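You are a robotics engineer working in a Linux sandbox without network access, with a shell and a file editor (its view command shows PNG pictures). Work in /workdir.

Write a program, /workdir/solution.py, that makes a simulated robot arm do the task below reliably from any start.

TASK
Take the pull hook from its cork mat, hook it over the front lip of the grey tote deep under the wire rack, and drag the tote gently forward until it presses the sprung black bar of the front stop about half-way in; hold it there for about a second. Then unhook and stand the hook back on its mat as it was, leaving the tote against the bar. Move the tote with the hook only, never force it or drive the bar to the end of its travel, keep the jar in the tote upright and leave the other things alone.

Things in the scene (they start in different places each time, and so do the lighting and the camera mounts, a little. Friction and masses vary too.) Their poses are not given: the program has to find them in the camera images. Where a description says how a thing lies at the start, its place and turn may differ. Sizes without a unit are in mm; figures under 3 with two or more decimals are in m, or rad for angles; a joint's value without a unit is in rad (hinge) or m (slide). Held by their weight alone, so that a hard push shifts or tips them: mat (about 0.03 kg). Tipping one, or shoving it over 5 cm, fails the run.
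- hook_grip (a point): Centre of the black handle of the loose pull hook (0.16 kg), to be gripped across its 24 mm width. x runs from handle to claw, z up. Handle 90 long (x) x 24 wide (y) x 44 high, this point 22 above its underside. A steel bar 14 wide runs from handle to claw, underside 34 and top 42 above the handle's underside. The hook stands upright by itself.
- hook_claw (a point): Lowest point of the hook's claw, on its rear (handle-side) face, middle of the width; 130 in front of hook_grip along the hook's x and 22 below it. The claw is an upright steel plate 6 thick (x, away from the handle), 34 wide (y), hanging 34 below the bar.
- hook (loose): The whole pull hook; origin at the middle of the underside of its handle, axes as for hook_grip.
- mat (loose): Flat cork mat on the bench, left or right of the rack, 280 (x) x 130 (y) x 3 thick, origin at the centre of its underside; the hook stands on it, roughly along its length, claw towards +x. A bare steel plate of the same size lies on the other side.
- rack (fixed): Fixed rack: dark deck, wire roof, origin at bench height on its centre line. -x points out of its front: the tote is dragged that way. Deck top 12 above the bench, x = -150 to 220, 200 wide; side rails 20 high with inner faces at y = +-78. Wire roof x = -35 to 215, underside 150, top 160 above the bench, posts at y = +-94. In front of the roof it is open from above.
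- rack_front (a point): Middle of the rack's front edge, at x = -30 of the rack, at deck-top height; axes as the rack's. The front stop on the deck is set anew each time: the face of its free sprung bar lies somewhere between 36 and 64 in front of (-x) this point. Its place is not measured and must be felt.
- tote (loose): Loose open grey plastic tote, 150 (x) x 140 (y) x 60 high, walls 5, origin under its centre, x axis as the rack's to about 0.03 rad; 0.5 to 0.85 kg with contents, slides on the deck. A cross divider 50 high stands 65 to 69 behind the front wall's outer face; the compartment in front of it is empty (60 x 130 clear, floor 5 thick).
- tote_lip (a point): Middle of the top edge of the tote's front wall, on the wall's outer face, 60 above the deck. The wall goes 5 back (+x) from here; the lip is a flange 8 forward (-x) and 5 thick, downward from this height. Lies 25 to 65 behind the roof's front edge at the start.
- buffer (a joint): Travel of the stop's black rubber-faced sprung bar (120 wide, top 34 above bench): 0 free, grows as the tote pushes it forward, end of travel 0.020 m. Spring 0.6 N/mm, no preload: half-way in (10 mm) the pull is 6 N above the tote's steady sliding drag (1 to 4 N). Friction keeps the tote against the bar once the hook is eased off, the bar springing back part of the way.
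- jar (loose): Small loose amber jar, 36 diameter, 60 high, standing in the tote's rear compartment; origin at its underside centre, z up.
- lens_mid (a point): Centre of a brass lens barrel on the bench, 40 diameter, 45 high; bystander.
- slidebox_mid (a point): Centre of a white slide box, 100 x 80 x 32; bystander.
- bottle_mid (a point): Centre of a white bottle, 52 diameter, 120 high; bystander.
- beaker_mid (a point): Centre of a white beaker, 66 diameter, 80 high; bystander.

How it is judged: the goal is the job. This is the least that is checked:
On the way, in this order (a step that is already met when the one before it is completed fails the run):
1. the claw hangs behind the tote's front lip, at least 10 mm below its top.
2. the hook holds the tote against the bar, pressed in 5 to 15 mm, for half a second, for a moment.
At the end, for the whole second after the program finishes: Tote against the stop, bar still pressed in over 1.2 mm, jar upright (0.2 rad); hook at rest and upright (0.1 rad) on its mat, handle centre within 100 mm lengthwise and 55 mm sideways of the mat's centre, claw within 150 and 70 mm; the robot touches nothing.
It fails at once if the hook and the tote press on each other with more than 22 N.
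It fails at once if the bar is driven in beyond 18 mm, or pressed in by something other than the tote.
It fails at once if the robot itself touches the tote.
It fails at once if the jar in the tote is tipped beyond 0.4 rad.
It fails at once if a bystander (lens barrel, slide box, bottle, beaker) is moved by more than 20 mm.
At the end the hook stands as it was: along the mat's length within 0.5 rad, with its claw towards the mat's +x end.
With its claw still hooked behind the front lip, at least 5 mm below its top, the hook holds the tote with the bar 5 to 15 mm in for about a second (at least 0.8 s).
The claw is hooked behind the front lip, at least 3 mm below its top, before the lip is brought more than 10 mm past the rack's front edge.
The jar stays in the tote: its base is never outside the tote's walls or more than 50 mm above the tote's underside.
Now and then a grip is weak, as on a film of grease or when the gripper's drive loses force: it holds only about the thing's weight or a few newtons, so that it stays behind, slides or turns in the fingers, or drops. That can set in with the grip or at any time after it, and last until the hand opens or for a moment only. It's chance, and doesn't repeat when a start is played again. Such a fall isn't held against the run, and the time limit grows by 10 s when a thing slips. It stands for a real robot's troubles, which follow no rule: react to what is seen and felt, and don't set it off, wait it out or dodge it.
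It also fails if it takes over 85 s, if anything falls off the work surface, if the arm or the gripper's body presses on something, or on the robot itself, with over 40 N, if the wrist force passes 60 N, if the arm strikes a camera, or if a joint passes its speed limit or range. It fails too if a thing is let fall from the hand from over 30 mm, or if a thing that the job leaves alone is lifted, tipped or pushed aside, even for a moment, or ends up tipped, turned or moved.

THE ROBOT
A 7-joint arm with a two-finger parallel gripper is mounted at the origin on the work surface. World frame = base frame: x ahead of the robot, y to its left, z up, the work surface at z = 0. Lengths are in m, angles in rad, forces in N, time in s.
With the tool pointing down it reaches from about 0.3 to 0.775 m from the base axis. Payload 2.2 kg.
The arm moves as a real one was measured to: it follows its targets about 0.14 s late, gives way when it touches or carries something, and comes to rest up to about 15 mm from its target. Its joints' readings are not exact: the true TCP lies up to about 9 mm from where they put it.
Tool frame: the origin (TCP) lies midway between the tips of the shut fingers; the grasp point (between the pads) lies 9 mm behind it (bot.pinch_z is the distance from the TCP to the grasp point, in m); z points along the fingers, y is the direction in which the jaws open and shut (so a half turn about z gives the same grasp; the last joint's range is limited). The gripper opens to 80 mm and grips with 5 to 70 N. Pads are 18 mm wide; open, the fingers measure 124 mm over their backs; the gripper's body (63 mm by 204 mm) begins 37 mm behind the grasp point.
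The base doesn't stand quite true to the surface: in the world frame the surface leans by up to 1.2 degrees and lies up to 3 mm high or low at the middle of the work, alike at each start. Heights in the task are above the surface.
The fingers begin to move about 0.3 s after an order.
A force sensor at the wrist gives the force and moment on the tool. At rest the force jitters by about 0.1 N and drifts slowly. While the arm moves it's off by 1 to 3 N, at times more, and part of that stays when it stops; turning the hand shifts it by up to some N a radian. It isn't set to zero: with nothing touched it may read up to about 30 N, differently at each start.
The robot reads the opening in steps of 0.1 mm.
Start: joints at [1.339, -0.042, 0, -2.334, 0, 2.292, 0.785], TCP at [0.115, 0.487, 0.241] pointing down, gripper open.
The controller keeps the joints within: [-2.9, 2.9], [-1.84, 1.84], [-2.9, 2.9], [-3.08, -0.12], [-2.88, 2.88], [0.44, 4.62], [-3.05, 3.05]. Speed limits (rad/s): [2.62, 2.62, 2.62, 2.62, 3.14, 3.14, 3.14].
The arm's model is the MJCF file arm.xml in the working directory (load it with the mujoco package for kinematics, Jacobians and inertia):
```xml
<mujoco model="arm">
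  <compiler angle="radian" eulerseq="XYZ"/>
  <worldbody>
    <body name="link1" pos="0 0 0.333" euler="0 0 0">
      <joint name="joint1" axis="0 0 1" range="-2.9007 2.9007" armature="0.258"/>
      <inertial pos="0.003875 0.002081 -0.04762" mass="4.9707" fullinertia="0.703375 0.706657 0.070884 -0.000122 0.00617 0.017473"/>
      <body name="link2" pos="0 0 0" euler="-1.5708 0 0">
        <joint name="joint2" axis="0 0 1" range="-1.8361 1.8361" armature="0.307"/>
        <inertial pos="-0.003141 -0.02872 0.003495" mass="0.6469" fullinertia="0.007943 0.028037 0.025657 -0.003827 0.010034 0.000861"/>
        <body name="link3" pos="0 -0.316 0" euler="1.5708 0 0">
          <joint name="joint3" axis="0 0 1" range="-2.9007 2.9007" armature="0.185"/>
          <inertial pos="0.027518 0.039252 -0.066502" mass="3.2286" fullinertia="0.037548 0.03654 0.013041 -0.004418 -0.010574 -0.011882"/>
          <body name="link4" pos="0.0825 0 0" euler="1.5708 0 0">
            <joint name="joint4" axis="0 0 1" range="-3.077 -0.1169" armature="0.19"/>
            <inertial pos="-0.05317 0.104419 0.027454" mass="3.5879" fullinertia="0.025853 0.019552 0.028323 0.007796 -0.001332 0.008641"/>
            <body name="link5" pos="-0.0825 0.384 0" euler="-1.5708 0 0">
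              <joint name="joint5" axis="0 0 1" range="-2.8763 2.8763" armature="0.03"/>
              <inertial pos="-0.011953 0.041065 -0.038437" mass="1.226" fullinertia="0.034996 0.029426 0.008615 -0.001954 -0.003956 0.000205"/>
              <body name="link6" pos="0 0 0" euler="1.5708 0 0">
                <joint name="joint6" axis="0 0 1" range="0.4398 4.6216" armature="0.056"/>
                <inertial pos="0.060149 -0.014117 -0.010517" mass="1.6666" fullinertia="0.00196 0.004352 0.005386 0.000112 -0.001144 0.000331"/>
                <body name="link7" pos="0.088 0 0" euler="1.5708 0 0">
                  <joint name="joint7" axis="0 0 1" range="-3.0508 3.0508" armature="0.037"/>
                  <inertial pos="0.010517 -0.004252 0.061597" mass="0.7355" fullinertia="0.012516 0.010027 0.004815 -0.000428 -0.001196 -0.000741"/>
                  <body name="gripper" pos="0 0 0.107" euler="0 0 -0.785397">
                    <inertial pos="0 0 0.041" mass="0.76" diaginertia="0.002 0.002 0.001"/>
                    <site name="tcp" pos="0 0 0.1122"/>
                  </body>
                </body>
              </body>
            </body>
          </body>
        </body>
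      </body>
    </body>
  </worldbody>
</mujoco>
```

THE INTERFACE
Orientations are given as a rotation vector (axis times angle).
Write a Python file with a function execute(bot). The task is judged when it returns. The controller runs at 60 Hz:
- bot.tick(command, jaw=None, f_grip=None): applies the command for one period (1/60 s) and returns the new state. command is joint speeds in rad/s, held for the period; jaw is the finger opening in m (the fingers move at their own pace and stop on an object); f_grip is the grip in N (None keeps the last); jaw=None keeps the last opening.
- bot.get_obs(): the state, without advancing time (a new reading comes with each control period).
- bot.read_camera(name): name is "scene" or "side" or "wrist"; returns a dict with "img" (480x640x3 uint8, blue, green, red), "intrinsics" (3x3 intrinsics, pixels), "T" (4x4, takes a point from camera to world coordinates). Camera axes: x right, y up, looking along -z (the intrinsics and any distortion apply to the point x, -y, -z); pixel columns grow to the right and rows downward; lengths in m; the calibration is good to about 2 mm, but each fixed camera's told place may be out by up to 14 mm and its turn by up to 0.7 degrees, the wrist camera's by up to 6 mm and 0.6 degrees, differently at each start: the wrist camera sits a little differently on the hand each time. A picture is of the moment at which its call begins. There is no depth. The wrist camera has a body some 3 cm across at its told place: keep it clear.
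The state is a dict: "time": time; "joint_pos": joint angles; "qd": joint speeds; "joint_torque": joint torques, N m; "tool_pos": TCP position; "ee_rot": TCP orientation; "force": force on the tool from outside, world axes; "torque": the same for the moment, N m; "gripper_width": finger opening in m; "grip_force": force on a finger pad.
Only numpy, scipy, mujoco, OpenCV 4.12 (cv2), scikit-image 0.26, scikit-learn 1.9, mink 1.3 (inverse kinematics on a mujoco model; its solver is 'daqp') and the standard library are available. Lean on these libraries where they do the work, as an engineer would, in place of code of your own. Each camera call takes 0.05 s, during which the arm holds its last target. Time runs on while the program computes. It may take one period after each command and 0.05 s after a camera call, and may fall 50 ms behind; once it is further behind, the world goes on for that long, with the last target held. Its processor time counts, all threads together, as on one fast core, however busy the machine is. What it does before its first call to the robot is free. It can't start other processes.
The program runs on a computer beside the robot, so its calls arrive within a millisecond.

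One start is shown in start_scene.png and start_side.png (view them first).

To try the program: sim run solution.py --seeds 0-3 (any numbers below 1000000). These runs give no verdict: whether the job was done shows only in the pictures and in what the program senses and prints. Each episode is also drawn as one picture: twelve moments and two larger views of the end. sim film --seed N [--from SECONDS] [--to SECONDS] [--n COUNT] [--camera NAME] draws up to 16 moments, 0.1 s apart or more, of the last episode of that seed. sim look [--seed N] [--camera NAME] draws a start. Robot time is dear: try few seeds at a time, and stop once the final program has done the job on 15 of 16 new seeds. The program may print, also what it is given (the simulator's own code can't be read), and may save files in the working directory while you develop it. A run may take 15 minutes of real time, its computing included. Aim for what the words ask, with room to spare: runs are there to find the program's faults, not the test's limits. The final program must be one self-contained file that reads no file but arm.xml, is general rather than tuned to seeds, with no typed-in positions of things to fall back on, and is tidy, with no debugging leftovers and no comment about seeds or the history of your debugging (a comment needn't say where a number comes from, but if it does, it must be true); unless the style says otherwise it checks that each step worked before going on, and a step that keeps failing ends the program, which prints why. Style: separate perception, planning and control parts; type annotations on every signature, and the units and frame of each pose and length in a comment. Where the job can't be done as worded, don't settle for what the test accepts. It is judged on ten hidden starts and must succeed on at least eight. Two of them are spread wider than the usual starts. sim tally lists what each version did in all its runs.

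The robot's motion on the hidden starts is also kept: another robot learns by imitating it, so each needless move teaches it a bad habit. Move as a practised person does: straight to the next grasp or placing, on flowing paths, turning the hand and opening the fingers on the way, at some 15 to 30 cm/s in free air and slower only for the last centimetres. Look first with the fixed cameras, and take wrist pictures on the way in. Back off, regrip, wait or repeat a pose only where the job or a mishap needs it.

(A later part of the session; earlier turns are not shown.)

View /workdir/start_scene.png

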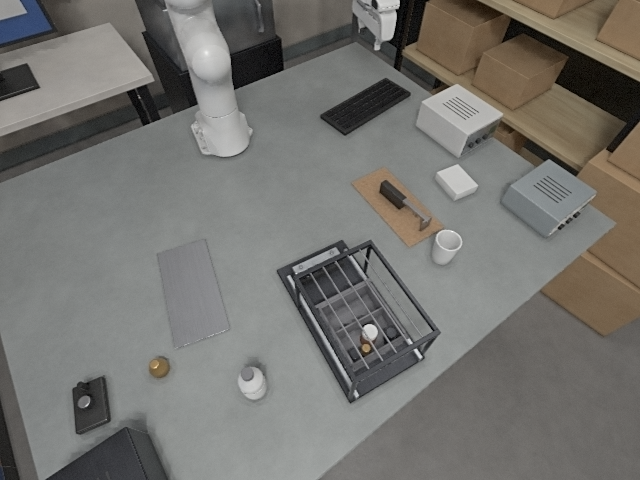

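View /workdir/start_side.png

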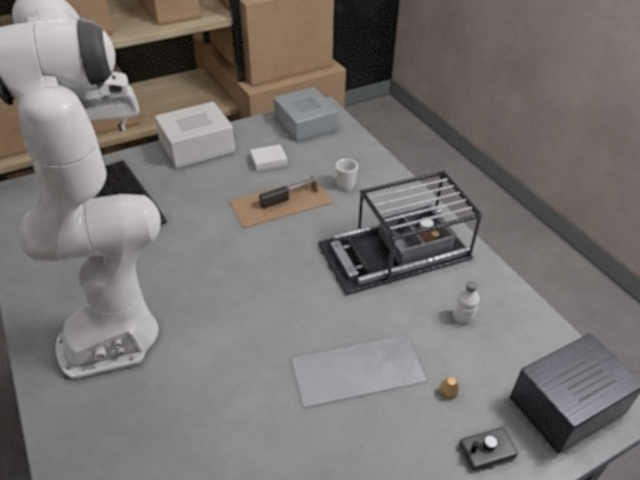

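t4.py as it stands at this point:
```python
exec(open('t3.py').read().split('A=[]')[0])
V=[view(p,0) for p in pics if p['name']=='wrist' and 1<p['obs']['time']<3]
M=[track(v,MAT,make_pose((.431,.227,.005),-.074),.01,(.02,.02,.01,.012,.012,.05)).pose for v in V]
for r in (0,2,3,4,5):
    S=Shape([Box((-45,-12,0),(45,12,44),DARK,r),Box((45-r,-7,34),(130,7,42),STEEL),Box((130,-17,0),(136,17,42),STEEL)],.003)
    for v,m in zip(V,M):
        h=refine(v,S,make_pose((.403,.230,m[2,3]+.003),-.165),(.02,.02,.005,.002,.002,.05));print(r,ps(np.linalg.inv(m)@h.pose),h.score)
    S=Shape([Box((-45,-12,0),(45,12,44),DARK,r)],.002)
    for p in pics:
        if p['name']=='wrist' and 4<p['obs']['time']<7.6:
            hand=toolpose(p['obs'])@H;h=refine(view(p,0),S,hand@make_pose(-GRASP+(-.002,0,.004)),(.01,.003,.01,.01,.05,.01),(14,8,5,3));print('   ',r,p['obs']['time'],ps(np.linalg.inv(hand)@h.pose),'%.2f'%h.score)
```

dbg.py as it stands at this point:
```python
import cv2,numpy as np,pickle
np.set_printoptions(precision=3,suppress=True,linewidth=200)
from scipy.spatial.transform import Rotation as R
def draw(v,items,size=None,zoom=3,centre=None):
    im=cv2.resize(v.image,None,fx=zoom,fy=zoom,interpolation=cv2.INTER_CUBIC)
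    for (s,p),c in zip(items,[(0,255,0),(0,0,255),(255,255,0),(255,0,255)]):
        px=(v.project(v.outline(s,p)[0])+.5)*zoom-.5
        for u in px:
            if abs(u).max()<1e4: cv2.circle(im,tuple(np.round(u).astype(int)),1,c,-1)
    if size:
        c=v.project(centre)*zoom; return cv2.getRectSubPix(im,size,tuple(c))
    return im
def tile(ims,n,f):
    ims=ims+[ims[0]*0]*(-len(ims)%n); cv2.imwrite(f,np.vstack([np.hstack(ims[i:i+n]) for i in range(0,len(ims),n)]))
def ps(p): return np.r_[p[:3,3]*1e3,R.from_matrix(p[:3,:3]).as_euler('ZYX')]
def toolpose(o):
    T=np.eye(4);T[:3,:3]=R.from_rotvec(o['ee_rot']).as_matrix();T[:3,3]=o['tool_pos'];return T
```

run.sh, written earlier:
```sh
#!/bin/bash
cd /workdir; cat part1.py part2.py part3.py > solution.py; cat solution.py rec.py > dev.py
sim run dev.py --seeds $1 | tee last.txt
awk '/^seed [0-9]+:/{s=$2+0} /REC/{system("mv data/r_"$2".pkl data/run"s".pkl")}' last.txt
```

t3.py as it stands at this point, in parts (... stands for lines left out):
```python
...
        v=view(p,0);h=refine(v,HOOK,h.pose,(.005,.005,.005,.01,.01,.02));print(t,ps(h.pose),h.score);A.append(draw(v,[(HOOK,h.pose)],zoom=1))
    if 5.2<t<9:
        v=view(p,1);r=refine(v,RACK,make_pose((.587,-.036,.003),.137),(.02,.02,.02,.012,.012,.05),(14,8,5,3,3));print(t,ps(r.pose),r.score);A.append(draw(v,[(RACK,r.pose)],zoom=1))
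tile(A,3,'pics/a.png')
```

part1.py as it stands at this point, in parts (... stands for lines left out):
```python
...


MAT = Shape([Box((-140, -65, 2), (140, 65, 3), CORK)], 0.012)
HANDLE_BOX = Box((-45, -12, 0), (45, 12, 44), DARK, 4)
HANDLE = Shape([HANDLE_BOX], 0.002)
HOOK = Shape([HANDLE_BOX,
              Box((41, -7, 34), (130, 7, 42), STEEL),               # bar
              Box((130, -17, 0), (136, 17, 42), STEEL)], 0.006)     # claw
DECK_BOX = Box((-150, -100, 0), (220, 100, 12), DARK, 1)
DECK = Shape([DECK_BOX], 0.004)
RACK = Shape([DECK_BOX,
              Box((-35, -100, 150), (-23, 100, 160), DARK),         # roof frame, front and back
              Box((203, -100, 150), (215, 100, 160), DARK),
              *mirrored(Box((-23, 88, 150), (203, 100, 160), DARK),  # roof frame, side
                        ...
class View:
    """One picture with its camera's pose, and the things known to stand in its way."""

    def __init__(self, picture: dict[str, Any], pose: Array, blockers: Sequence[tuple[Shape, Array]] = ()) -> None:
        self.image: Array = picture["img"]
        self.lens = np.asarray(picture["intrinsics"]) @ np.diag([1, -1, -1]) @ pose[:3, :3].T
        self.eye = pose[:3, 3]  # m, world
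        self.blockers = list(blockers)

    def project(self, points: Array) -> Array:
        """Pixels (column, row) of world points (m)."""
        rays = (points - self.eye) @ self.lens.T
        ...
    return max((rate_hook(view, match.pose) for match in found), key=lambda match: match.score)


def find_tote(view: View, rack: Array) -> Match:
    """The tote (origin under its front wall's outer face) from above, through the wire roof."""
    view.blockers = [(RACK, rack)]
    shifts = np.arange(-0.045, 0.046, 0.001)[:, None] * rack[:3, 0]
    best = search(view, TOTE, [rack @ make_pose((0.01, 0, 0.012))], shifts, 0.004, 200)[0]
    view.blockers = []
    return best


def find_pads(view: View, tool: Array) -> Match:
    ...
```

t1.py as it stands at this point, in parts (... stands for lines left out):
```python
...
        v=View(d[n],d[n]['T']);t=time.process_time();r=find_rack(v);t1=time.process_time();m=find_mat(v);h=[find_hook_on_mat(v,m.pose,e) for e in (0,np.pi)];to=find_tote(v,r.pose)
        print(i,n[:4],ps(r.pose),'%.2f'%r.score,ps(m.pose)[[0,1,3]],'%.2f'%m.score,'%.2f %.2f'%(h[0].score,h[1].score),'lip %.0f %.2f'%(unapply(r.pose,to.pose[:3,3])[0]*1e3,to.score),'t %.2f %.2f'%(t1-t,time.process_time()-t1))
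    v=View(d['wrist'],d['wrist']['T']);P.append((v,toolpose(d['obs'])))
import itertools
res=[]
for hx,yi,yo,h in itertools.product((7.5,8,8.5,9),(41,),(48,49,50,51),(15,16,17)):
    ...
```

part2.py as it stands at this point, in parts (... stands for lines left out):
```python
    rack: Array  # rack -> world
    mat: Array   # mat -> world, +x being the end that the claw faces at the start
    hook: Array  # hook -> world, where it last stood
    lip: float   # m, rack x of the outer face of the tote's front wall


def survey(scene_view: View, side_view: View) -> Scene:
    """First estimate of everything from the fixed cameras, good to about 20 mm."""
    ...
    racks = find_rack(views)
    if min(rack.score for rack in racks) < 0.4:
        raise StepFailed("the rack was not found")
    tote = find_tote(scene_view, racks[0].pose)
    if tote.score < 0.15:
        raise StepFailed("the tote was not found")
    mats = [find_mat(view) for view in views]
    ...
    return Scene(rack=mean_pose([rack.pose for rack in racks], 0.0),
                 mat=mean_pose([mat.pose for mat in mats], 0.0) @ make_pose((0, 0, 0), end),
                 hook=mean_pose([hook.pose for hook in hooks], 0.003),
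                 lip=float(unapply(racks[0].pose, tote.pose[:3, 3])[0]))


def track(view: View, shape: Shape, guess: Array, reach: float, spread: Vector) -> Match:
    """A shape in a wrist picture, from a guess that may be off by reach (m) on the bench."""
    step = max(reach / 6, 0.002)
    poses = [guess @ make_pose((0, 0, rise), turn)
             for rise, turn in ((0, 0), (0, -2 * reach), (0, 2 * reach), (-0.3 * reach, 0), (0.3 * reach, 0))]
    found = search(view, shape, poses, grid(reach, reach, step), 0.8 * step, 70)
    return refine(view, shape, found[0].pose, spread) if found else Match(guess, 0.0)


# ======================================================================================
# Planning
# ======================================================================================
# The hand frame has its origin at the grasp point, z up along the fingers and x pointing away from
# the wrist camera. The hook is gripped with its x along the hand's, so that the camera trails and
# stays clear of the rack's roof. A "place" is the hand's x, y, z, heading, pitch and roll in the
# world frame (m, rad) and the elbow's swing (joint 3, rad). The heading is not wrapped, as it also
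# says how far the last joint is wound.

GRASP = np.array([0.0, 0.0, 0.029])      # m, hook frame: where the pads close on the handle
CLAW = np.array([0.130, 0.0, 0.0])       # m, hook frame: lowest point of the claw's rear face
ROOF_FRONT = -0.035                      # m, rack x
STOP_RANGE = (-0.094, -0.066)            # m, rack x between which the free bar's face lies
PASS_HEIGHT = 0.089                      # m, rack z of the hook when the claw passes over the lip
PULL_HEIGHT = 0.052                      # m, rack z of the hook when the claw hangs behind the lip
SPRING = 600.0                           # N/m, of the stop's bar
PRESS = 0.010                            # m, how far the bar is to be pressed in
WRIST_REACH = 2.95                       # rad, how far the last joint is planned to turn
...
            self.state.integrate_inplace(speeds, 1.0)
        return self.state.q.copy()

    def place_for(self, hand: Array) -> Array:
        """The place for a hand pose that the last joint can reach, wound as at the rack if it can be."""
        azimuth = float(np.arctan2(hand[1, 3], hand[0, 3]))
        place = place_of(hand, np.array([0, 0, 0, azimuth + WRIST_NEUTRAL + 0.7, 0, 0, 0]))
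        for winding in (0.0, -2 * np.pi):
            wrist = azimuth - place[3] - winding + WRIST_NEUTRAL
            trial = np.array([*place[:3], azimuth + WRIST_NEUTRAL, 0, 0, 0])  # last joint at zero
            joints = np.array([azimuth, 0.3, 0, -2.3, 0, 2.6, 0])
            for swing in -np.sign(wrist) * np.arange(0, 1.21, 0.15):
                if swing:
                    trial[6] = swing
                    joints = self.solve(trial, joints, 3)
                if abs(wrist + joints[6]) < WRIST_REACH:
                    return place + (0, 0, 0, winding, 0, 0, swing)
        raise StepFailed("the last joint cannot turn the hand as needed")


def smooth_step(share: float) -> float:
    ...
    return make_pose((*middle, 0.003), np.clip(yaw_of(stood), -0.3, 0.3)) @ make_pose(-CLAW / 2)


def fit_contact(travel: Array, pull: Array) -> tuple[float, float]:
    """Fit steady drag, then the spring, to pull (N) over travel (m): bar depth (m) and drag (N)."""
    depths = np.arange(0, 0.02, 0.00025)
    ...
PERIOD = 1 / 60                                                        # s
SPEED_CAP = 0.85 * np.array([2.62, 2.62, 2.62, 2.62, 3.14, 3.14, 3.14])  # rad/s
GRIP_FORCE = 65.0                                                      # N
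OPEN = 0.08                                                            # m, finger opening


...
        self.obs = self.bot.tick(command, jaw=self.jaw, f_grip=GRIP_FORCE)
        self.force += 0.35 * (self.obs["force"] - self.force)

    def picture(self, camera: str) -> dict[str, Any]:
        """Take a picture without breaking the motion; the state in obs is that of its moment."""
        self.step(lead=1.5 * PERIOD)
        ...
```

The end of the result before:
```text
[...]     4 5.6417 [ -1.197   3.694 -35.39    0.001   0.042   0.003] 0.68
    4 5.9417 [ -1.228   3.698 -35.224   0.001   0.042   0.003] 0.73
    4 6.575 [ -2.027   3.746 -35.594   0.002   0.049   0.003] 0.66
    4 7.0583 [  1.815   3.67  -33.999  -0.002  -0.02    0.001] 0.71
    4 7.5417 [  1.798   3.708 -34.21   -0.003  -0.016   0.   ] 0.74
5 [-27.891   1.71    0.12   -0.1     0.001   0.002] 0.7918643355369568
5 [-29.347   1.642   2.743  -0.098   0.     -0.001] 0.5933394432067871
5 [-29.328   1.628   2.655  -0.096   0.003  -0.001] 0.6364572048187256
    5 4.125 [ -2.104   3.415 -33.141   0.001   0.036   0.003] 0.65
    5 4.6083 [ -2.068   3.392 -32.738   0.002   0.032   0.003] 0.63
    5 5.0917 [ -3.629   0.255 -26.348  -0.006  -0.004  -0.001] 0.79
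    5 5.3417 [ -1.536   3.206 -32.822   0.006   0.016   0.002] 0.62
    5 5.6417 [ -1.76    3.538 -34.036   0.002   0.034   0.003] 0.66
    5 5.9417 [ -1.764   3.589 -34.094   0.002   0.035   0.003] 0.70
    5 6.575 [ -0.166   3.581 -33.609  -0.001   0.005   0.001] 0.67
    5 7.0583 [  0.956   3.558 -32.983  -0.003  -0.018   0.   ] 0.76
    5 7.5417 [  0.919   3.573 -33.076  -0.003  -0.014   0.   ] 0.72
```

```bash
cd /workdir; cat > t4.py <<'E'
exec(open('t3.py').read().split('A=[]')[0])
A=[]
for p in pics:
    t=p['obs']['time']
    if p['name']!='wrist': continue
    v=view(p,0);hand=toolpose(p['obs'])@H
    if 2<t<3:
        m=track(v,MAT,make_pose((.431,.227,.005),-.074),.01,(.02,.02,.01,.012,.012,.05)).pose
        h=m@make_pose((-.029,.0015,.003),-.095);A.append(draw(v,[(HOOK,h)],zoom=3)[450:,800:1450])
    if 5<t<5.7 or 7<t<7.1:
        h=hand@make_pose((-.003,0,-.024));A.append(draw(v,[(HANDLE,h)],zoom=3)[450:,800:1450])
tile(A,3,'pics/a.png')
E
python t4.py
```

View /workdir/pics/a.png

```text
[2.68  3.419 0.446 0.    0.    0.   ]
```

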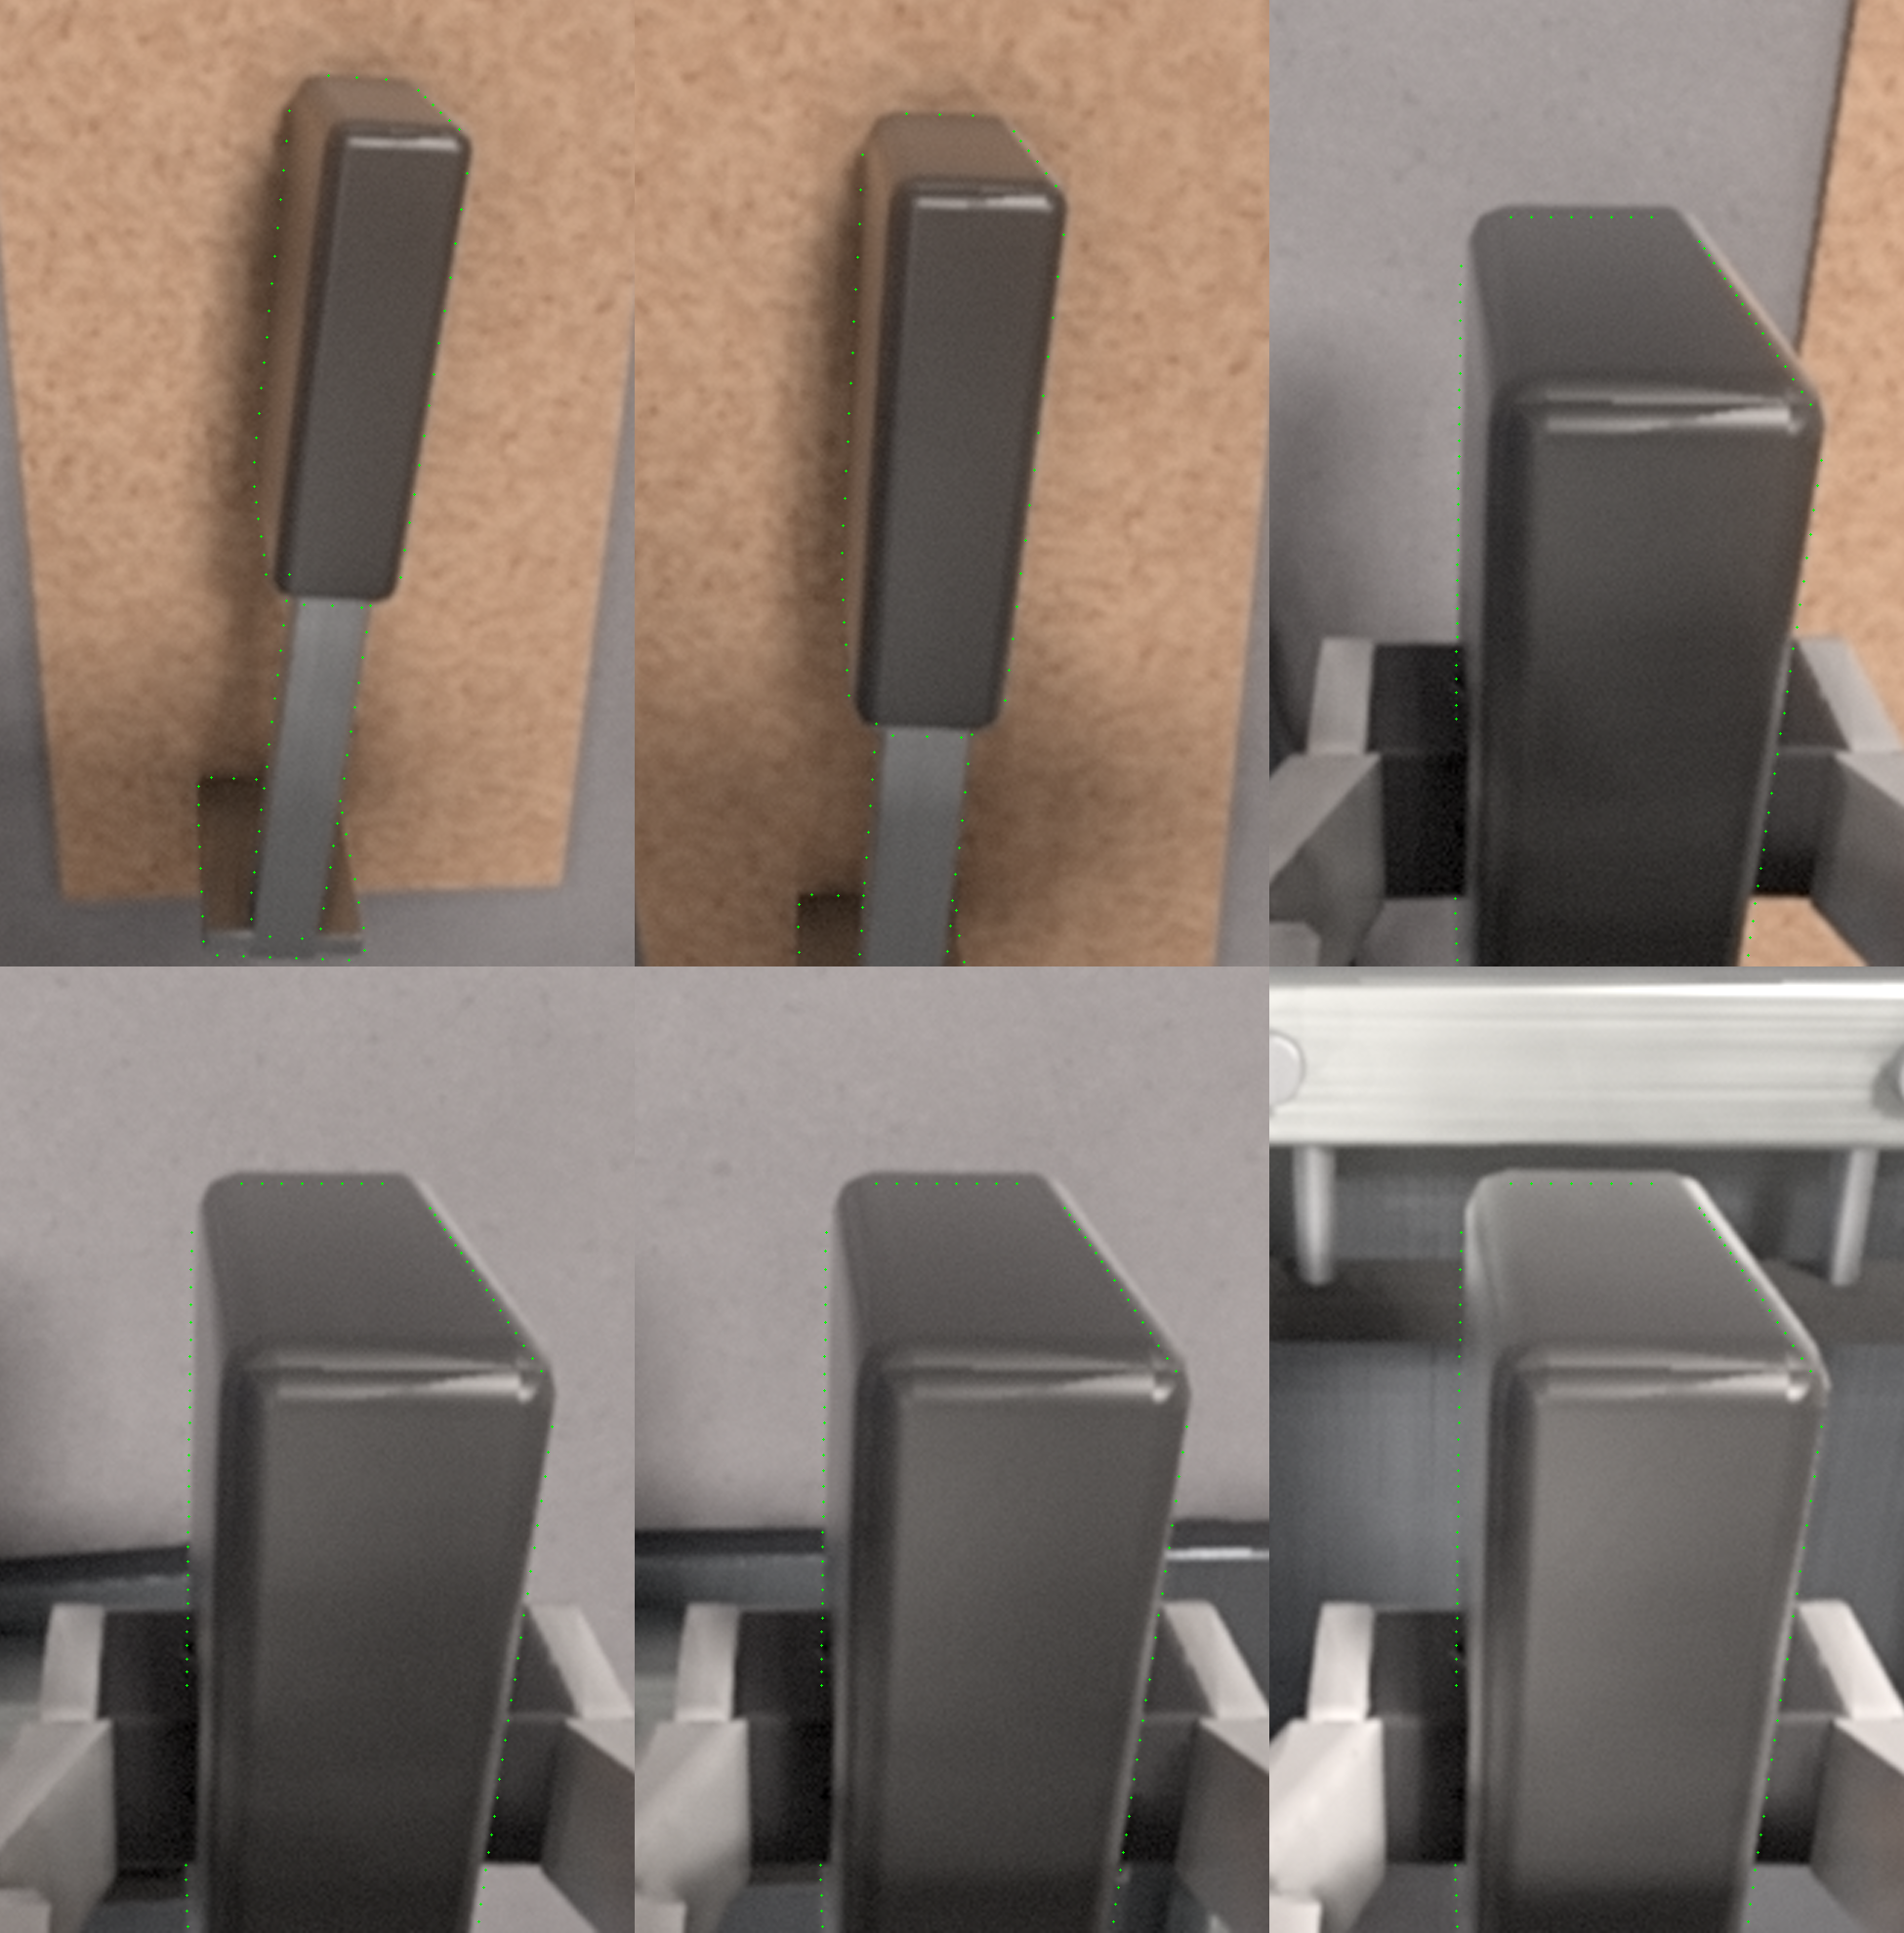

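```bash
cd /workdir; python - <<'E'
s=open('part1.py').read()
def rep(a,b):
    global s
    assert a in s,a
    s=s.replace(a,b)
rep('''HANDLE_BOX = Box((-45, -12, 0), (45, 12, 44), DARK, 4)
HANDLE = Shape([HANDLE_BOX], 0.002)
HOOK = Shape([HANDLE_BOX,
''','''HANDLE = Shape([Box((-45, -12, 0), (45, 12, 44), STEEL, 4)], 0.0015)  # close to, it mirrors like steel
HOOK = Shape([Box((-45, -12, 0), (45, 12, 44), DARK, 4),            # handle
''')
rep('''DECK_BOX = Box((-150, -100, 0), (220, 100, 12), DARK, 1)
DECK = Shape([DECK_BOX], 0.004)
RACK = Shape([DECK_BOX,
''','''DECK_BOX = Box((-150, -100, 0), (220, 100, 12), DARK, 1)
DECK = Shape([DECK_BOX], 0.003)
RACK = Shape([DECK_BOX,
''')
rep('''def find_tote(view: View, rack: Array) -> Match:
    """The tote (origin under its front wall's outer face) from above, through the wire roof."""
    view.blockers = [(RACK, rack)]
    shifts = np.arange(-0.045, 0.046, 0.001)[:, None] * rack[:3, 0]
    best = search(view, TOTE, [rack @ make_pose((0.01, 0, 0.012))], shifts, 0.004, 200)[0]
    view.blockers = []
    return best
''','''def find_lip(view: View, rack: Array, low: float, high: float) -> float | None:
    """Rack x (m) of the tote's front wall between two bounds, seen through the wire roof."""
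    poses = [rack @ make_pose((x, 0, 0.012)) for x in np.arange(low + 0.005, high, 0.01)]
    shifts = np.arange(-0.005, 0.005, 0.001)[:, None] * rack[:3, 0]
    best = search(view.behind([(RACK, rack)]), TOTE, poses, shifts, 0.004, 200)[0]
    return float(unapply(rack, best.pose[:3, 3])[0]) if best.score > 0.15 else None
''')
rep('''    def project(self,''','''    def behind(self, blockers: Sequence[tuple[Shape, Array]]) -> View:
        """The same view with more things (shape and pose) in its way."""
        view = copy.copy(self)
        view.blockers = [*self.blockers, *blockers]
        return view

    def project(self,''')
rep('pose: Array, blockers: Sequence[tuple[Shape, Array]] = ()) -> None:','pose: Array) -> None:')
rep("self.blockers = list(blockers)","self.blockers: list[tuple[Shape, Array]] = []")
rep("import itertools","import copy\nimport itertools")
open('part1.py','w').write(s)

s=open('part2.py').read()
rep('''    tote = find_tote(scene_view, racks[0].pose)
    if tote.score < 0.15:''','''    lip = find_lip(scene_view, racks[0].pose, -0.02, 0.04)
    if lip is None:''')
rep("lip=float(unapply(racks[0].pose, tote.pose[:3, 3])[0]))","lip=lip, rack_seen=racks[0].pose)")
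rep('''    lip: float   # m, rack x of the outer face of the tote's front wall
''','''    lip: float   # m, rack x of the outer face of the tote's front wall
    rack_seen: Array  # rack -> world as the scene camera sees it, that camera's error included
''')
a=s.index('def track(');b=s.index('# =====',a)
s=s[:a]+'''def track(view: View, shape: Shape, guess: Array, reach: float, spread: Vector) -> Match:
    """A shape in a wrist picture, from a guess that may be off by reach (m) along the bench."""
    step = max(reach / 7, 0.0015)
    poses = [guess @ make_pose((0, 0, rise * spread[2]), turn * reach)
             for rise in ((-1, 0, 1) if spread[2] > 0.002 else (0,)) for turn in (-1.5, 0, 1.5)]
    found = search(view, shape, poses, grid(reach, reach, step), 0.8 * step, 70)
    return refine(view, shape, found[0].pose, spread) if found else Match(guess, 0.0)


def find_loose_hook(view: View, poses: Sequence[Array], reach: float) -> Match:
    """The hook in a wrist picture, within reach (m) along the bench of one of the given poses."""
    found = search(view, HOOK, poses, grid(reach, reach, 0.005), 0.004, 60)[:8]
    spread = (0.01, 0.01, 0.002, 0.01, 0.02, 0.1)
    rated = [rate_hook(view, refine(view, HOOK, match.pose, spread).pose) for match in found]
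    return max(rated, key=lambda match: match.score, default=Match(poses[0], 0.0))


def find_held_hook(view: View, hand: Array, grip: Array) -> Array | None:
    """The hook's new pose in the hand (hook -> hand) if it has left the pose grip, else None."""
    return None


'''+s[b:]
rep('''                if swing:
                    trial[6] = swing
                    joints = self.solve(trial, joints, 3)
''','''                if swing:
                    trial[6] = swing
                    joints = self.solve(trial, joints, 3)
''')
rep('''            joints = np.array([azimuth, 0.3, 0, -2.3, 0, 2.6, 0])
''','''            joints = self.solve(trial, np.array([azimuth, 0.3, 0, -2.3, 0, 2.6, 0]), 3)
''')
rep('''    def place_for(self, hand: Array) -> Array:
        """The place for a hand pose that the last joint can reach, wound as at the rack if it can be."""
''','''    def place_for(self, hand: Array, rewind: bool = True) -> Array:
        """The place for a hand pose. The last joint is wound as at the rack and helped by the elbow;
        if that is not enough it is wound the other way (rewind), or else the hand falls short in heading.
        """
''')
rep("for winding in (0.0, -2 * np.pi):","for winding in (0.0, -2 * np.pi)[:1 + rewind]:")
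rep('''        raise StepFailed("the last joint cannot turn the hand as needed")
''','''        place[3] = min(place[3], azimuth + WRIST_NEUTRAL + WRIST_REACH)
        return place
''')
open('part2.py','w').write(s)
E
cat > part3.py <<'E'


# ======================================================================================
# The job
# ======================================================================================

class Mishap(Exception):
    """A step went wrong in a way that a fresh grip may put right."""


class Job:
    """Runs the steps in order, checking each, and takes a fresh grip after a slip."""

    def __init__(self, bot: Any) -> None:
        self.arm = Arm(bot)
        scene, side, wrist = (self.arm.picture(name) for name in ("scene", "side", "wrist"))
        self.scene = survey(View(scene, scene["T"]), View(side, side["T"]))
        pads = find_pads(View(wrist, wrist["T"]), self.arm.tool)
        # m, tool frame: from the wrist camera's told place to its true one
        self.mount = -unapply(self.arm.tool, pads.pose[:3, 3]) if pads.score > 0.3 else np.zeros(3)
        self.grip: Array | None = None  # hook -> hand while the hook is held
        self.home: Array | None = None  # hook -> world where it is to stand at the end
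        self.hooked = False             # the claw is behind the tote's front wall
        self.pressed = False            # the tote has been held against the stop
        self.drag = 2.5                 # N, the tote's sliding drag until it has been felt
        self.next_check = 0.0           # s, on the arm's clock: when to look at the grip again
        self.calm = self.arm.force.copy()  # N, world: slow mean of the force, to feel knocks against

    def run(self) -> None:
        for _ in range(6):
            try:
                if self.grip is None:
                    self.pick_up()
                if not self.pressed:
                    if not self.hooked:
                        self.hook_tote()
                    self.press_stop()
                    self.unhook()
                self.put_back()
            except Mishap as mishap:
                print(f"{self.arm.obs['time']:.1f} s: {mishap}")
                self.recover()
            if self.pressed and stands_on_mat(self.scene.mat, self.scene.hook):
                return
        raise StepFailed("the job kept going wrong")

    # ---- sensing on the move ----

    def look(self) -> View:
        """A wrist picture, with the camera's place corrected and the fingers masked."""
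        picture, tool = self.arm.picture("wrist"), self.arm.tool
        half_open = make_pose((0, self.arm.obs["gripper_width"] / 2, 0))
        view = View(picture, make_pose(tool[:3, :3] @ self.mount) @ picture["T"])
        return view.behind([(FINGER, tool @ make_pose((0, 0, 0), turn) @ half_open) for turn in (0, np.pi)])

    def check_grip(self) -> View:
        """Look whether the hook still sits in the hand as gripped; returns the view past it."""
        view, hand = self.look(), self.arm.hand
        self.next_check = self.arm.clock + 0.35
        moved = find_held_hook(view, hand, self.grip)
        if moved is not None:
            self.grip = moved
            raise Mishap("the hook slipped in the fingers")
        return view.behind([(HANDLE, hand @ self.grip)])

    def step(self) -> None:
        """One control period, watching for knocks and for the hook leaving its place in the hand."""
        if self.grip is not None and self.arm.clock >= self.next_check:
            self.check_grip()
        else:
            self.arm.step()
        if self.grip is not None and not self.holding():
            raise Mishap("the hook fell out of the fingers")
        self.calm += (self.arm.force - self.calm) * PERIOD / 0.8
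        if np.linalg.norm(self.arm.force - self.calm) > KNOCK:
            raise Mishap("the hand met something")

    def follow(self, left: float = 0.0) -> None:
        """Go on, watchfully, until the planned strokes have only left (s) to run."""
        while self.arm.remaining > left:
            self.step()

    def holding(self) -> bool:
        """Whether the fingers are shut on something as wide as the handle."""
        return bool(0.021 < self.arm.obs["gripper_width"] < 0.028)

    def claw(self) -> Array:
        """The held hook's claw (m, rack frame)."""
        return unapply(self.scene.rack, apply(self.arm.hand @ self.grip, CLAW))

    def lower(self, limit: float, watchful: bool = True) -> bool:
        """Finish the planned strokes, but stop if pushed up by limit (N); returns whether that happened."""
        free = self.arm.force[2]
        while self.arm.remaining > 0:
            self.step() if watchful else self.arm.step()
            if self.arm.force[2] - free > limit:
                self.arm.halt()
                self.arm.finish()
                return True
        return False

    # ---- places ----

    def hand_for(self, hook: Array) -> Array:
        """The hand pose that puts the held hook at a pose."""
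        return hook @ np.linalg.inv(self.grip)

    def claw_at(self, x: float, z: float) -> Array:
        """The place that puts the claw at x and z (m, rack frame) on the rack's centre line."""
        return self.arm.kinematics.place_for(self.hand_for(self.scene.rack @ make_pose((x, 0, z) - CLAW)), False)

    def travel(self, goal: Array, overlap: float) -> None:
        """Plan a stroke through free air to a place, overlapping the last by overlap (s)."""
        start = self.arm.goal
        self.arm.move(goal, travel_time(goal - start), overlap, plan_bow(start, goal, self.scene.rack))

    # ---- steps ----

    def sight_hook(self, reach: float) -> bool:
        """Improve the standing hook's pose, off by up to reach (m), from a wrist picture."""
        scene, view = self.scene, self.look()
        guess, spread = scene.hook, (0.01, 0.01, 0.002, 0.005, 0.01, 0.1)
        if self.home is None:
            mat = track(view, MAT, scene.mat, reach, (0.02, 0.02, 0.008, 0.015, 0.015, 0.05))
            if mat.score < 0.4:
                return False
            guess, spread = mat.pose @ np.linalg.inv(scene.mat) @ guess, (0.01, 0.01, FIXED, FIXED, FIXED, 0.1)
            scene.mat, scene.hook = mat.pose, guess
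        hook = track(view, HOOK, guess, min(reach, 0.02), spread)
        if hook.score > 0.35:
            scene.hook = hook.pose
        return hook.score > 0.35

    def pick_up(self) -> None:
        """Come down on the handle, correcting the aim from wrist pictures, and grip it."""
        arm, scene = self.arm, self.scene
        grasp = arm.kinematics.place_for(grasp_pose(scene.hook))
        arm.jaw = READY
        self.travel(grasp + level_change((0, 0, HOVER)), 0.0)
        arm.move(grasp, 1.5, overlap=0.5)
        seen = False
        for left in (1.5, 1.2, 0.9):
            self.follow(left)
            seen |= self.sight_hook(0.008 if seen else 0.03)
            arm.move(place_of(grasp_pose(scene.hook), grasp), max(left - 0.5, 0.5))
        if not seen:
            raise Mishap("the hook is not where it was expected")
        if self.home is None:
            self.home = scene.mat @ home_on_mat(scene.mat, scene.hook)
        self.follow(0.3)
        arm.jaw = 0.0
        self.follow()
        arm.wait(1.2, lambda: arm.obs["grip_force"] > 0.8 * GRIP_FORCE)
        if not self.holding():
            raise Mishap("the fingers did not close on the handle")
        held = np.linalg.inv(arm.hand) @ scene.hook
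        self.grip = make_pose(held[:3, 3] * (1, 0, 1), 0, -np.arcsin(held[2, 0]))  # the pads square it up
        self.calm, self.next_check = arm.force.copy(), arm.clock
        if not self.hooked:
            arm.shift((0, 0, max(scene.mat[2, 3] + PASS_HEIGHT - scene.hook[2, 3], 0.03)), 0.9)
            self.follow(0.6)

    def sight_rack(self, reach: float) -> bool:
        """Improve the rack's pose, off by up to reach (m), from its deck's front in a wrist picture."""
        view, scene = self.check_grip(), self.scene
        deck = track(view, DECK, scene.rack @ DECK_FRONT, reach, (0.02, 0.02, 0.005, 0.005, 0.005, 0.02))
        rack = deck.pose @ np.linalg.inv(DECK_FRONT)
        points = view.outline(DECK, deck.pose)[0]
        sides = unapply(rack, points[view.inside(*view.project(points).T)])[:, 1]
        found = deck.score > 0.55 and min((sides > 0.098).sum(), (sides < -0.098).sum()) >= 6
        if found:
            scene.rack = rack
        return found

    def hook_tote(self) -> None:
        """Carry the hook to the rack, in under the roof, and let its claw down behind the lip."""
        arm, scene = self.arm, self.scene
        scene.rack[2, 3] = scene.mat[2, 3] if self.rack_unseen else scene.rack[2, 3]
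        outside = min(ROOF_FRONT - 0.04, scene.lip - 0.04)
        self.travel(self.claw_at(outside, PASS_HEIGHT), 0.6)
        seen = False
        for left in (0.55, 0.35, 0.15, 0.0):
            self.follow(left)
            seen = self.sight_rack(0.03)
            if seen:
                break
        if not seen:
            raise Mishap("the rack's deck is not where it was expected")
        self.rack_unseen = False
        reach_in = min(scene.lip + 0.026, DEEPEST)
        arm.move(self.claw_at(outside, PASS_HEIGHT), 0.55)
        arm.move(self.claw_at(reach_in, PASS_HEIGHT), 1.2, overlap=0.45)
        for left in (1.0, 0.75):
            self.follow(left)
            self.sight_rack(0.006)
            arm.move(self.claw_at(reach_in, PASS_HEIGHT), 0.6)
        self.follow(0.25)
        self.hooked = True
        arm.move(self.claw_at(reach_in, PULL_HEIGHT), 0.9)
        self.follow(0.65)
        if self.lower(4.5) and self.claw()[2] > PULL_HEIGHT + 0.006:
            arm.shift((0, 0, 0.025), 0.6)
            self.hooked = False
            self.follow()
            raise Mishap("the claw came down on the tote's rim")

    def press_stop(self) -> None:
        """Drag the tote until the spring is felt, press the bar half-way in and hold it there."""
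        arm, scene = self.arm, self.scene
        inward, start = scene.rack[:3, 0], scene.lip
        if self.claw()[2] < PULL_HEIGHT - 0.005:
            arm.move(self.claw_at(self.claw()[0], PULL_HEIGHT), 0.8)
            self.follow()
        slack = float(arm.force @ inward)
        walls, pulls, depth = [], [], 0.0
        while depth < PRESS - 0.003:
            wall = float(self.claw()[0]) - WALL
            scene.lip = min(scene.lip, wall)
            walls.append(wall)
            pulls.append(float(arm.obs["force"] @ inward) - slack)
            if wall < STOP_RANGE[1] + 0.008:
                depth, self.drag = bar_depth(np.array(walls), np.array(pulls), start, self.drag)
            if wall < STOP_RANGE[0] - PRESS - 0.008:
                raise Mishap("the stop's spring was not felt")
            if np.mean(pulls[-6:]) > 14:
                raise Mishap("the tote is stuck")
            speed = 0.05 if wall > STOP_RANGE[1] + 0.03 else 0.022
            arm.velocity += 0.12 * (-speed * inward - arm.velocity)
            self.step()
        arm.halt()
        arm.shift(inward * (wall + depth - PRESS + WALL - unapply(scene.rack, apply(
            make_pose(arm.goal[:3], *arm.goal[3:6]) @ self.grip, CLAW))[0] - arm.lag(inward)), 0.35)
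        self.follow()
        until = arm.clock + HOLD_TIME
        while arm.clock < until:
            self.step()
        print('DBG wall',wall,depth,self.drag,float(arm.force @ inward) - slack, self.claw())
        if float(arm.force @ inward) - slack < 3.0:
            raise Mishap("the pull on the tote was lost")
        scene.lip = wall + depth - self.drag / SPRING

    def unhook(self) -> None:
        """Ease off, so that friction keeps the tote against the bar, and lift the claw out."""
        arm = self.arm
        arm.shift(self.scene.rack[:3, 0] * (PRESS + 0.006), 1.1)
        arm.shift((0, 0, PASS_HEIGHT - PULL_HEIGHT + 0.003), 0.7, overlap=0.25)
        self.follow(0.25)
        self.check_grip()
        self.hooked, self.pressed = False, True

    def put_back(self) -> None:
        """Stand the hook on its mat, let go, rise clear and look at the result."""
        arm = self.arm
        stand = arm.kinematics.place_for(self.hand_for(self.home))
        self.travel(stand + level_change((0, 0, arm.goal[2] - stand[2])), 0.3)
        arm.move(stand + level_change((0, 0, -0.002)), 1.3, overlap=0.55)
        self.follow(0.6)
        self.lower(5.0)
        self.let_go(self.home)

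    def let_go(self, hook: Array) -> None:
        """Open the hand on a hook that should stand at a pose, rise, and find where it is."""
        arm, scene = self.arm, self.scene
        self.grip, arm.jaw = None, READY
        arm.wait(1.0, lambda: arm.obs["gripper_width"] > 0.04)
        arm.shift((0, 0, max(hook[2, 3] + GRASP[2] + HOVER - arm.goal[2], 0.0)), 0.9)
        arm.finish()
        scene.hook = self.locate_hook(hook)

    def locate_hook(self, guess: Array) -> Array:
        match = find_loose_hook(self.look(), [guess @ make_pose((0, 0, 0), t) for t in (-0.1, 0, 0.1)], 0.03)
        from dbg import ps
        print('DBG end',match.score,ps(np.linalg.inv(self.scene.mat)@match.pose))
        return match.pose

    def recover(self) -> None:
        raise StepFailed("x")


def execute(bot: Any) -> None:
    """Do the job; if a step keeps failing, stop and say why."""
    try:
        Job(bot).run()
    except StepFailed as failure:
        print(f"Stopped: {failure}")
E
python - <<'E'
s=open('/workdir/part3.py').read()
def rep(a,b):
    global s
    assert a in s,a
    s=s.replace(a,b)
rep("        self.hooked = False             #","        self.rack_unseen = True         # the wrist camera has not yet placed the rack\n        self.hooked = False             #")
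rep('''        arm.shift(inward * (wall + depth - PRESS + WALL - unapply(scene.rack, apply(
            make_pose(arm.goal[:3], *arm.goal[3:6]) @ self.grip, CLAW))[0] - arm.lag(inward)), 0.35)
''','''        arm.shift(inward * (depth - PRESS - (arm.goal[:3] - arm.hand[:3, 3]) @ inward), 0.35)
''')
rep("scene.rack @ DECK_FRONT","scene.rack @ DECK_FRONT")
open('/workdir/part3.py','w').write(s)
s=open('/workdir/part1.py').read()
rep('''DECK_BOX = Box((-150, -100, 0), (220, 100, 12), DARK, 1)
DECK = Shape([DECK_BOX], 0.003)
RACK = Shape([DECK_BOX,
''','''DECK = Shape([Box((0, -100, 0), (370, 100, 12), DARK, 1)], 0.003)    # origin under its front edge
DECK_FRONT = make_pose((-0.15, 0, 0))                               # deck -> rack
RACK = Shape([Box((-150, -100, 0), (220, 100, 12), DARK, 1),        # deck
''')
open('/workdir/part1.py','w').write(s)
s=open('/workdir/part2.py').read()
rep("SPRING = 600.0 ","""HOVER = 0.10                             # m, above the grasp: from here the whole hook is in view
DEEPEST = 0.046                          # m, rack x of the claw beyond which the hand nears the roof
WALL = 0.005                             # m, thickness of the tote's front wall
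HOLD_TIME = 1.1                          # s
SPRING = 600.0 """)
rep("OPEN = 0.08                                                            # m, finger opening","""OPEN, READY = 0.08, 0.06                                               # m, finger openings
KNOCK = 11.0                                                           # N, sudden force that stops a move""")
a=s.index('def fit_contact');b=s.index('# =====',a)
s=s[:a]+'''def stands_on_mat(mat: Array, hook: Array) -> bool:
    """Whether the hook stands upright, along the mat and well on it."""
    stands = np.linalg.inv(mat) @ hook
    return bool(stands[2, 2] > 0.99 and abs(yaw_of(stands)) < 0.42
                and (np.abs(stands[:2, 3]) < (0.092, 0.048)).all()
                and (np.abs(apply(stands, CLAW)[:2]) < (0.135, 0.058)).all())


def grasp_pose(hook: Array) -> Array:
    """The hand's pose for gripping the hook: upright, even if the hook leans."""
    return make_pose(apply(hook, GRASP), yaw_of(hook))


def bar_depth(walls: Array, pulls: Array, start: float, drag: float) -> tuple[float, float]:
    """How far the bar is in (m), and the tote's drag (N), from the pull (N) felt so far.

    walls holds the rack x (m) of the tote's front wall for each pull, start its value before the drag.
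    The spring is found as a bend in the pull, so that the sensor's offset does not matter. A tote that
    started at the stop shows no bend: then the drag known from before is taken off the pull.
    """
    if start < STOP_RANGE[1] + 0.025:
        return max((float(pulls[-6:].mean()) - drag) / SPRING, 0.0), drag
    recent = walls < min(walls[-1] + 0.03, start - 0.008)
    depths = np.arange(0, 0.02, 0.00025)
    rest = pulls[recent] - SPRING * (walls[-1] - walls[recent] + depths[:, None]).clip(0)
    best = int(rest.var(1).argmin())
    return float(depths[best]), float(np.clip(rest[best].mean(), 1, 4))


'''+s[b:]
rep('''    def picture(self''','''    def finish(self) -> None:
        """Run all planned strokes to their end."""
        while self.remaining > 0:
            self.step()

    def wait(self, limit: float, done: Callable[[], bool]) -> None:
        """Go on until done() holds, for at most limit (s)."""
        until = self.clock + limit
        while self.clock < until and not done():
            self.step()

    def picture(self''')
open('/workdir/part2.py','w').write(s)
E
sed -i 's/^        found = deck.score.*/&\n        from dbg import ps; print("DBG rack",ps(rack),round(deck.score,2),found,"matz",ps(scene.mat)[2:])/' part3.py
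./run.sh 0-5
```

```text
seed 0: ran (23.22 s, 0.52 s of it while the program computed)
  peaks (forces smoothed over 0.04 s; joint_speed as a share of its limit): {'wrist_N': 9.53, 'joint_speed': 0.69}
  printed:
    DBG rack [ 612.893 -152.551    7.496   -0.134    0.      -0.001] 0.89 True matz [11.259  3.115 -0.002  0.002]
    DBG rack [ 612.688 -153.13     7.946   -0.138   -0.001   -0.003] 0.95 True matz [11.259  3.115 -0.002  0.002]
    DBG rack [ 612.062 -153.327    7.626   -0.143   -0.001   -0.004] 0.88 True matz [11.259  3.115 -0.002  0.002]
    DBG wall -0.0821159652815783 0.00725 3.797765699529463 8.368405940693041 [-0.079  0.     0.052]
    DBG end 0.6327629862578313 [-56.736   8.842   3.122  -0.016  -0.001   0.   ]
    REC e8e0a5
seed 1: ran (17.71 s, 0.46 s of it while the program computed)
  peaks (forces smoothed over 0.04 s; joint_speed as a share of its limit): {'wrist_N': 10.27, 'joint_speed': 0.8}
  printed:
    DBG rack [591.446 -33.313   1.631   0.139  -0.     -0.001] 0.85 False matz [ 6.45  -0.075 -0.002 -0.003]
    DBG rack [585.757 -29.42    7.729   0.14   -0.001  -0.001] 0.93 True matz [ 6.45  -0.075 -0.002 -0.003]
    DBG rack [586.032 -29.578   7.028   0.14   -0.001  -0.002] 0.93 True matz [ 6.45  -0.075 -0.002 -0.003]
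    DBG rack [585.616 -29.76    6.802   0.137  -0.001  -0.002] 0.86 True matz [ 6.45  -0.075 -0.002 -0.003]
    DBG wall -0.09481309254385276 0.007 3.9422467605720697 8.571575566924317 [-0.092  0.     0.052]
    16.3 s: the hand met something
    Stopped: x
    REC 61b4be
seed 2: ran (19.26 s, 0.41 s of it while the program computed)
  peaks (forces smoothed over 0.04 s; joint_speed as a share of its limit): {'wrist_N': 9.94, 'joint_speed': 0.75}
  printed:
    DBG rack [637.535  78.248   4.228  -0.116  -0.      0.002] 0.59 False matz [ 4.31  -0.103  0.001  0.   ]
    DBG rack [631.17   73.335  11.588  -0.128  -0.      0.   ] 0.5 False matz [ 4.31  -0.103  0.001  0.   ]
    DBG rack [638.464  77.225   4.922  -0.127   0.      0.001] 0.83 True matz [ 4.31  -0.103  0.001  0.   ]
    DBG rack [636.727  77.548   4.987  -0.125   0.      0.   ] 0.81 True matz [ 4.31  -0.103  0.001  0.   ]
    DBG rack [637.463  78.19    5.089  -0.121  -0.     -0.001] 0.82 True matz [ 4.31  -0.103  0.001  0.   ]
    DBG wall -0.08665265312283892 0.0075 3.223419221253693 7.796473917668318 [-0.084 -0.     0.052]
    DBG end 0.6952493786811829 [-57.414   4.988   2.444  -0.109   0.003  -0.001]
    REC 9eb819
seed 3: ran (24.11 s, 0.57 s of it while the program computed)
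  peaks (forces smoothed over 0.04 s; joint_speed as a share of its limit): {'wrist_N': 10.06, 'joint_speed': 0.66}
  printed:
    DBG rack [639.776 -69.954  15.462   0.03    0.     -0.   ] 0.63 True matz [12.108  3.074 -0.002  0.001]
    DBG rack [644.947 -65.355   8.146   0.026  -0.     -0.001] 0.83 True matz [12.108  3.074 -0.002  0.001]
    DBG rack [645.33  -65.789   6.221   0.026  -0.001  -0.002] 0.75 True matz [12.108  3.074 -0.002  0.001]
    DBG wall -0.10258555318342696 0.007 4.0 9.464110284144812 [-0.1    0.     0.052]
    DBG end 0.5914257168769836 [-82.98  -21.216   2.265   0.276   0.01    0.003]
    REC cf216b
seed 4: ran (7.27 s, 0.57 s of it while the program computed)
  peaks (forces smoothed over 0.04 s; joint_speed as a share of its limit): {'wrist_N': 3.66, 'joint_speed': 0.85}
  printed:
    DBG rack [685.49    1.606   3.936  -0.113  -0.      0.001] 0.78 False matz [ 3.895  0.033 -0.    -0.001]
    DBG rack [686.3     0.074   3.719  -0.125  -0.     -0.   ] 0.93 False matz [ 3.895  0.033 -0.    -0.001]
    DBG rack [684.202   1.671   6.194  -0.121  -0.     -0.001] 0.98 False matz [ 3.895  0.033 -0.    -0.001]
    DBG rack [684.23    1.863   6.     -0.119  -0.     -0.001] 0.98 False matz [ 3.895  0.033 -0.    -0.001]
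    5.8 s: the rack's deck is not where it was expected
    Stopped: x
    REC 2859a8
seed 5: ran (20.98 s, 0.43 s of it while the program computed)
  peaks (forces smoothed over 0.04 s; joint_speed as a share of its limit): {'wrist_N': 20.09, 'joint_speed': 0.81}
  printed:
    DBG rack [616.872  87.847   5.888  -0.069  -0.      0.   ] 0.99 True matz [ 9.357 -0.141  0.003  0.001]
    DBG rack [616.076  88.369   5.533  -0.072   0.      0.001] 0.94 True matz [ 9.357 -0.141  0.003  0.001]
    DBG rack [615.779  88.486   5.344  -0.072   0.      0.001] 0.95 True matz [ 9.357 -0.141  0.003  0.001]
    DBG wall -0.1003585670490766 0.00775 3.634458552770269 7.9318365492831076 [-0.097 -0.     0.052]
    DBG end 0.8244062066078186 [-10.393 -15.009   2.162   0.294  -0.008   0.003]
    REC 672558
seed 0 drawn, picture: /workdir/pics/film_20_0.png
seed 1 drawn, picture: /workdir/pics/film_20_1.png
seed 2 drawn, picture: /workdir/pics/film_20_2.png
seed 3 drawn, picture: /workdir/pics/film_20_3.png
seed 4 drawn, picture: /workdir/pics/film_20_4.png
seed 5 drawn, picture: /workdir/pics/film_20_5.png
6 run
```

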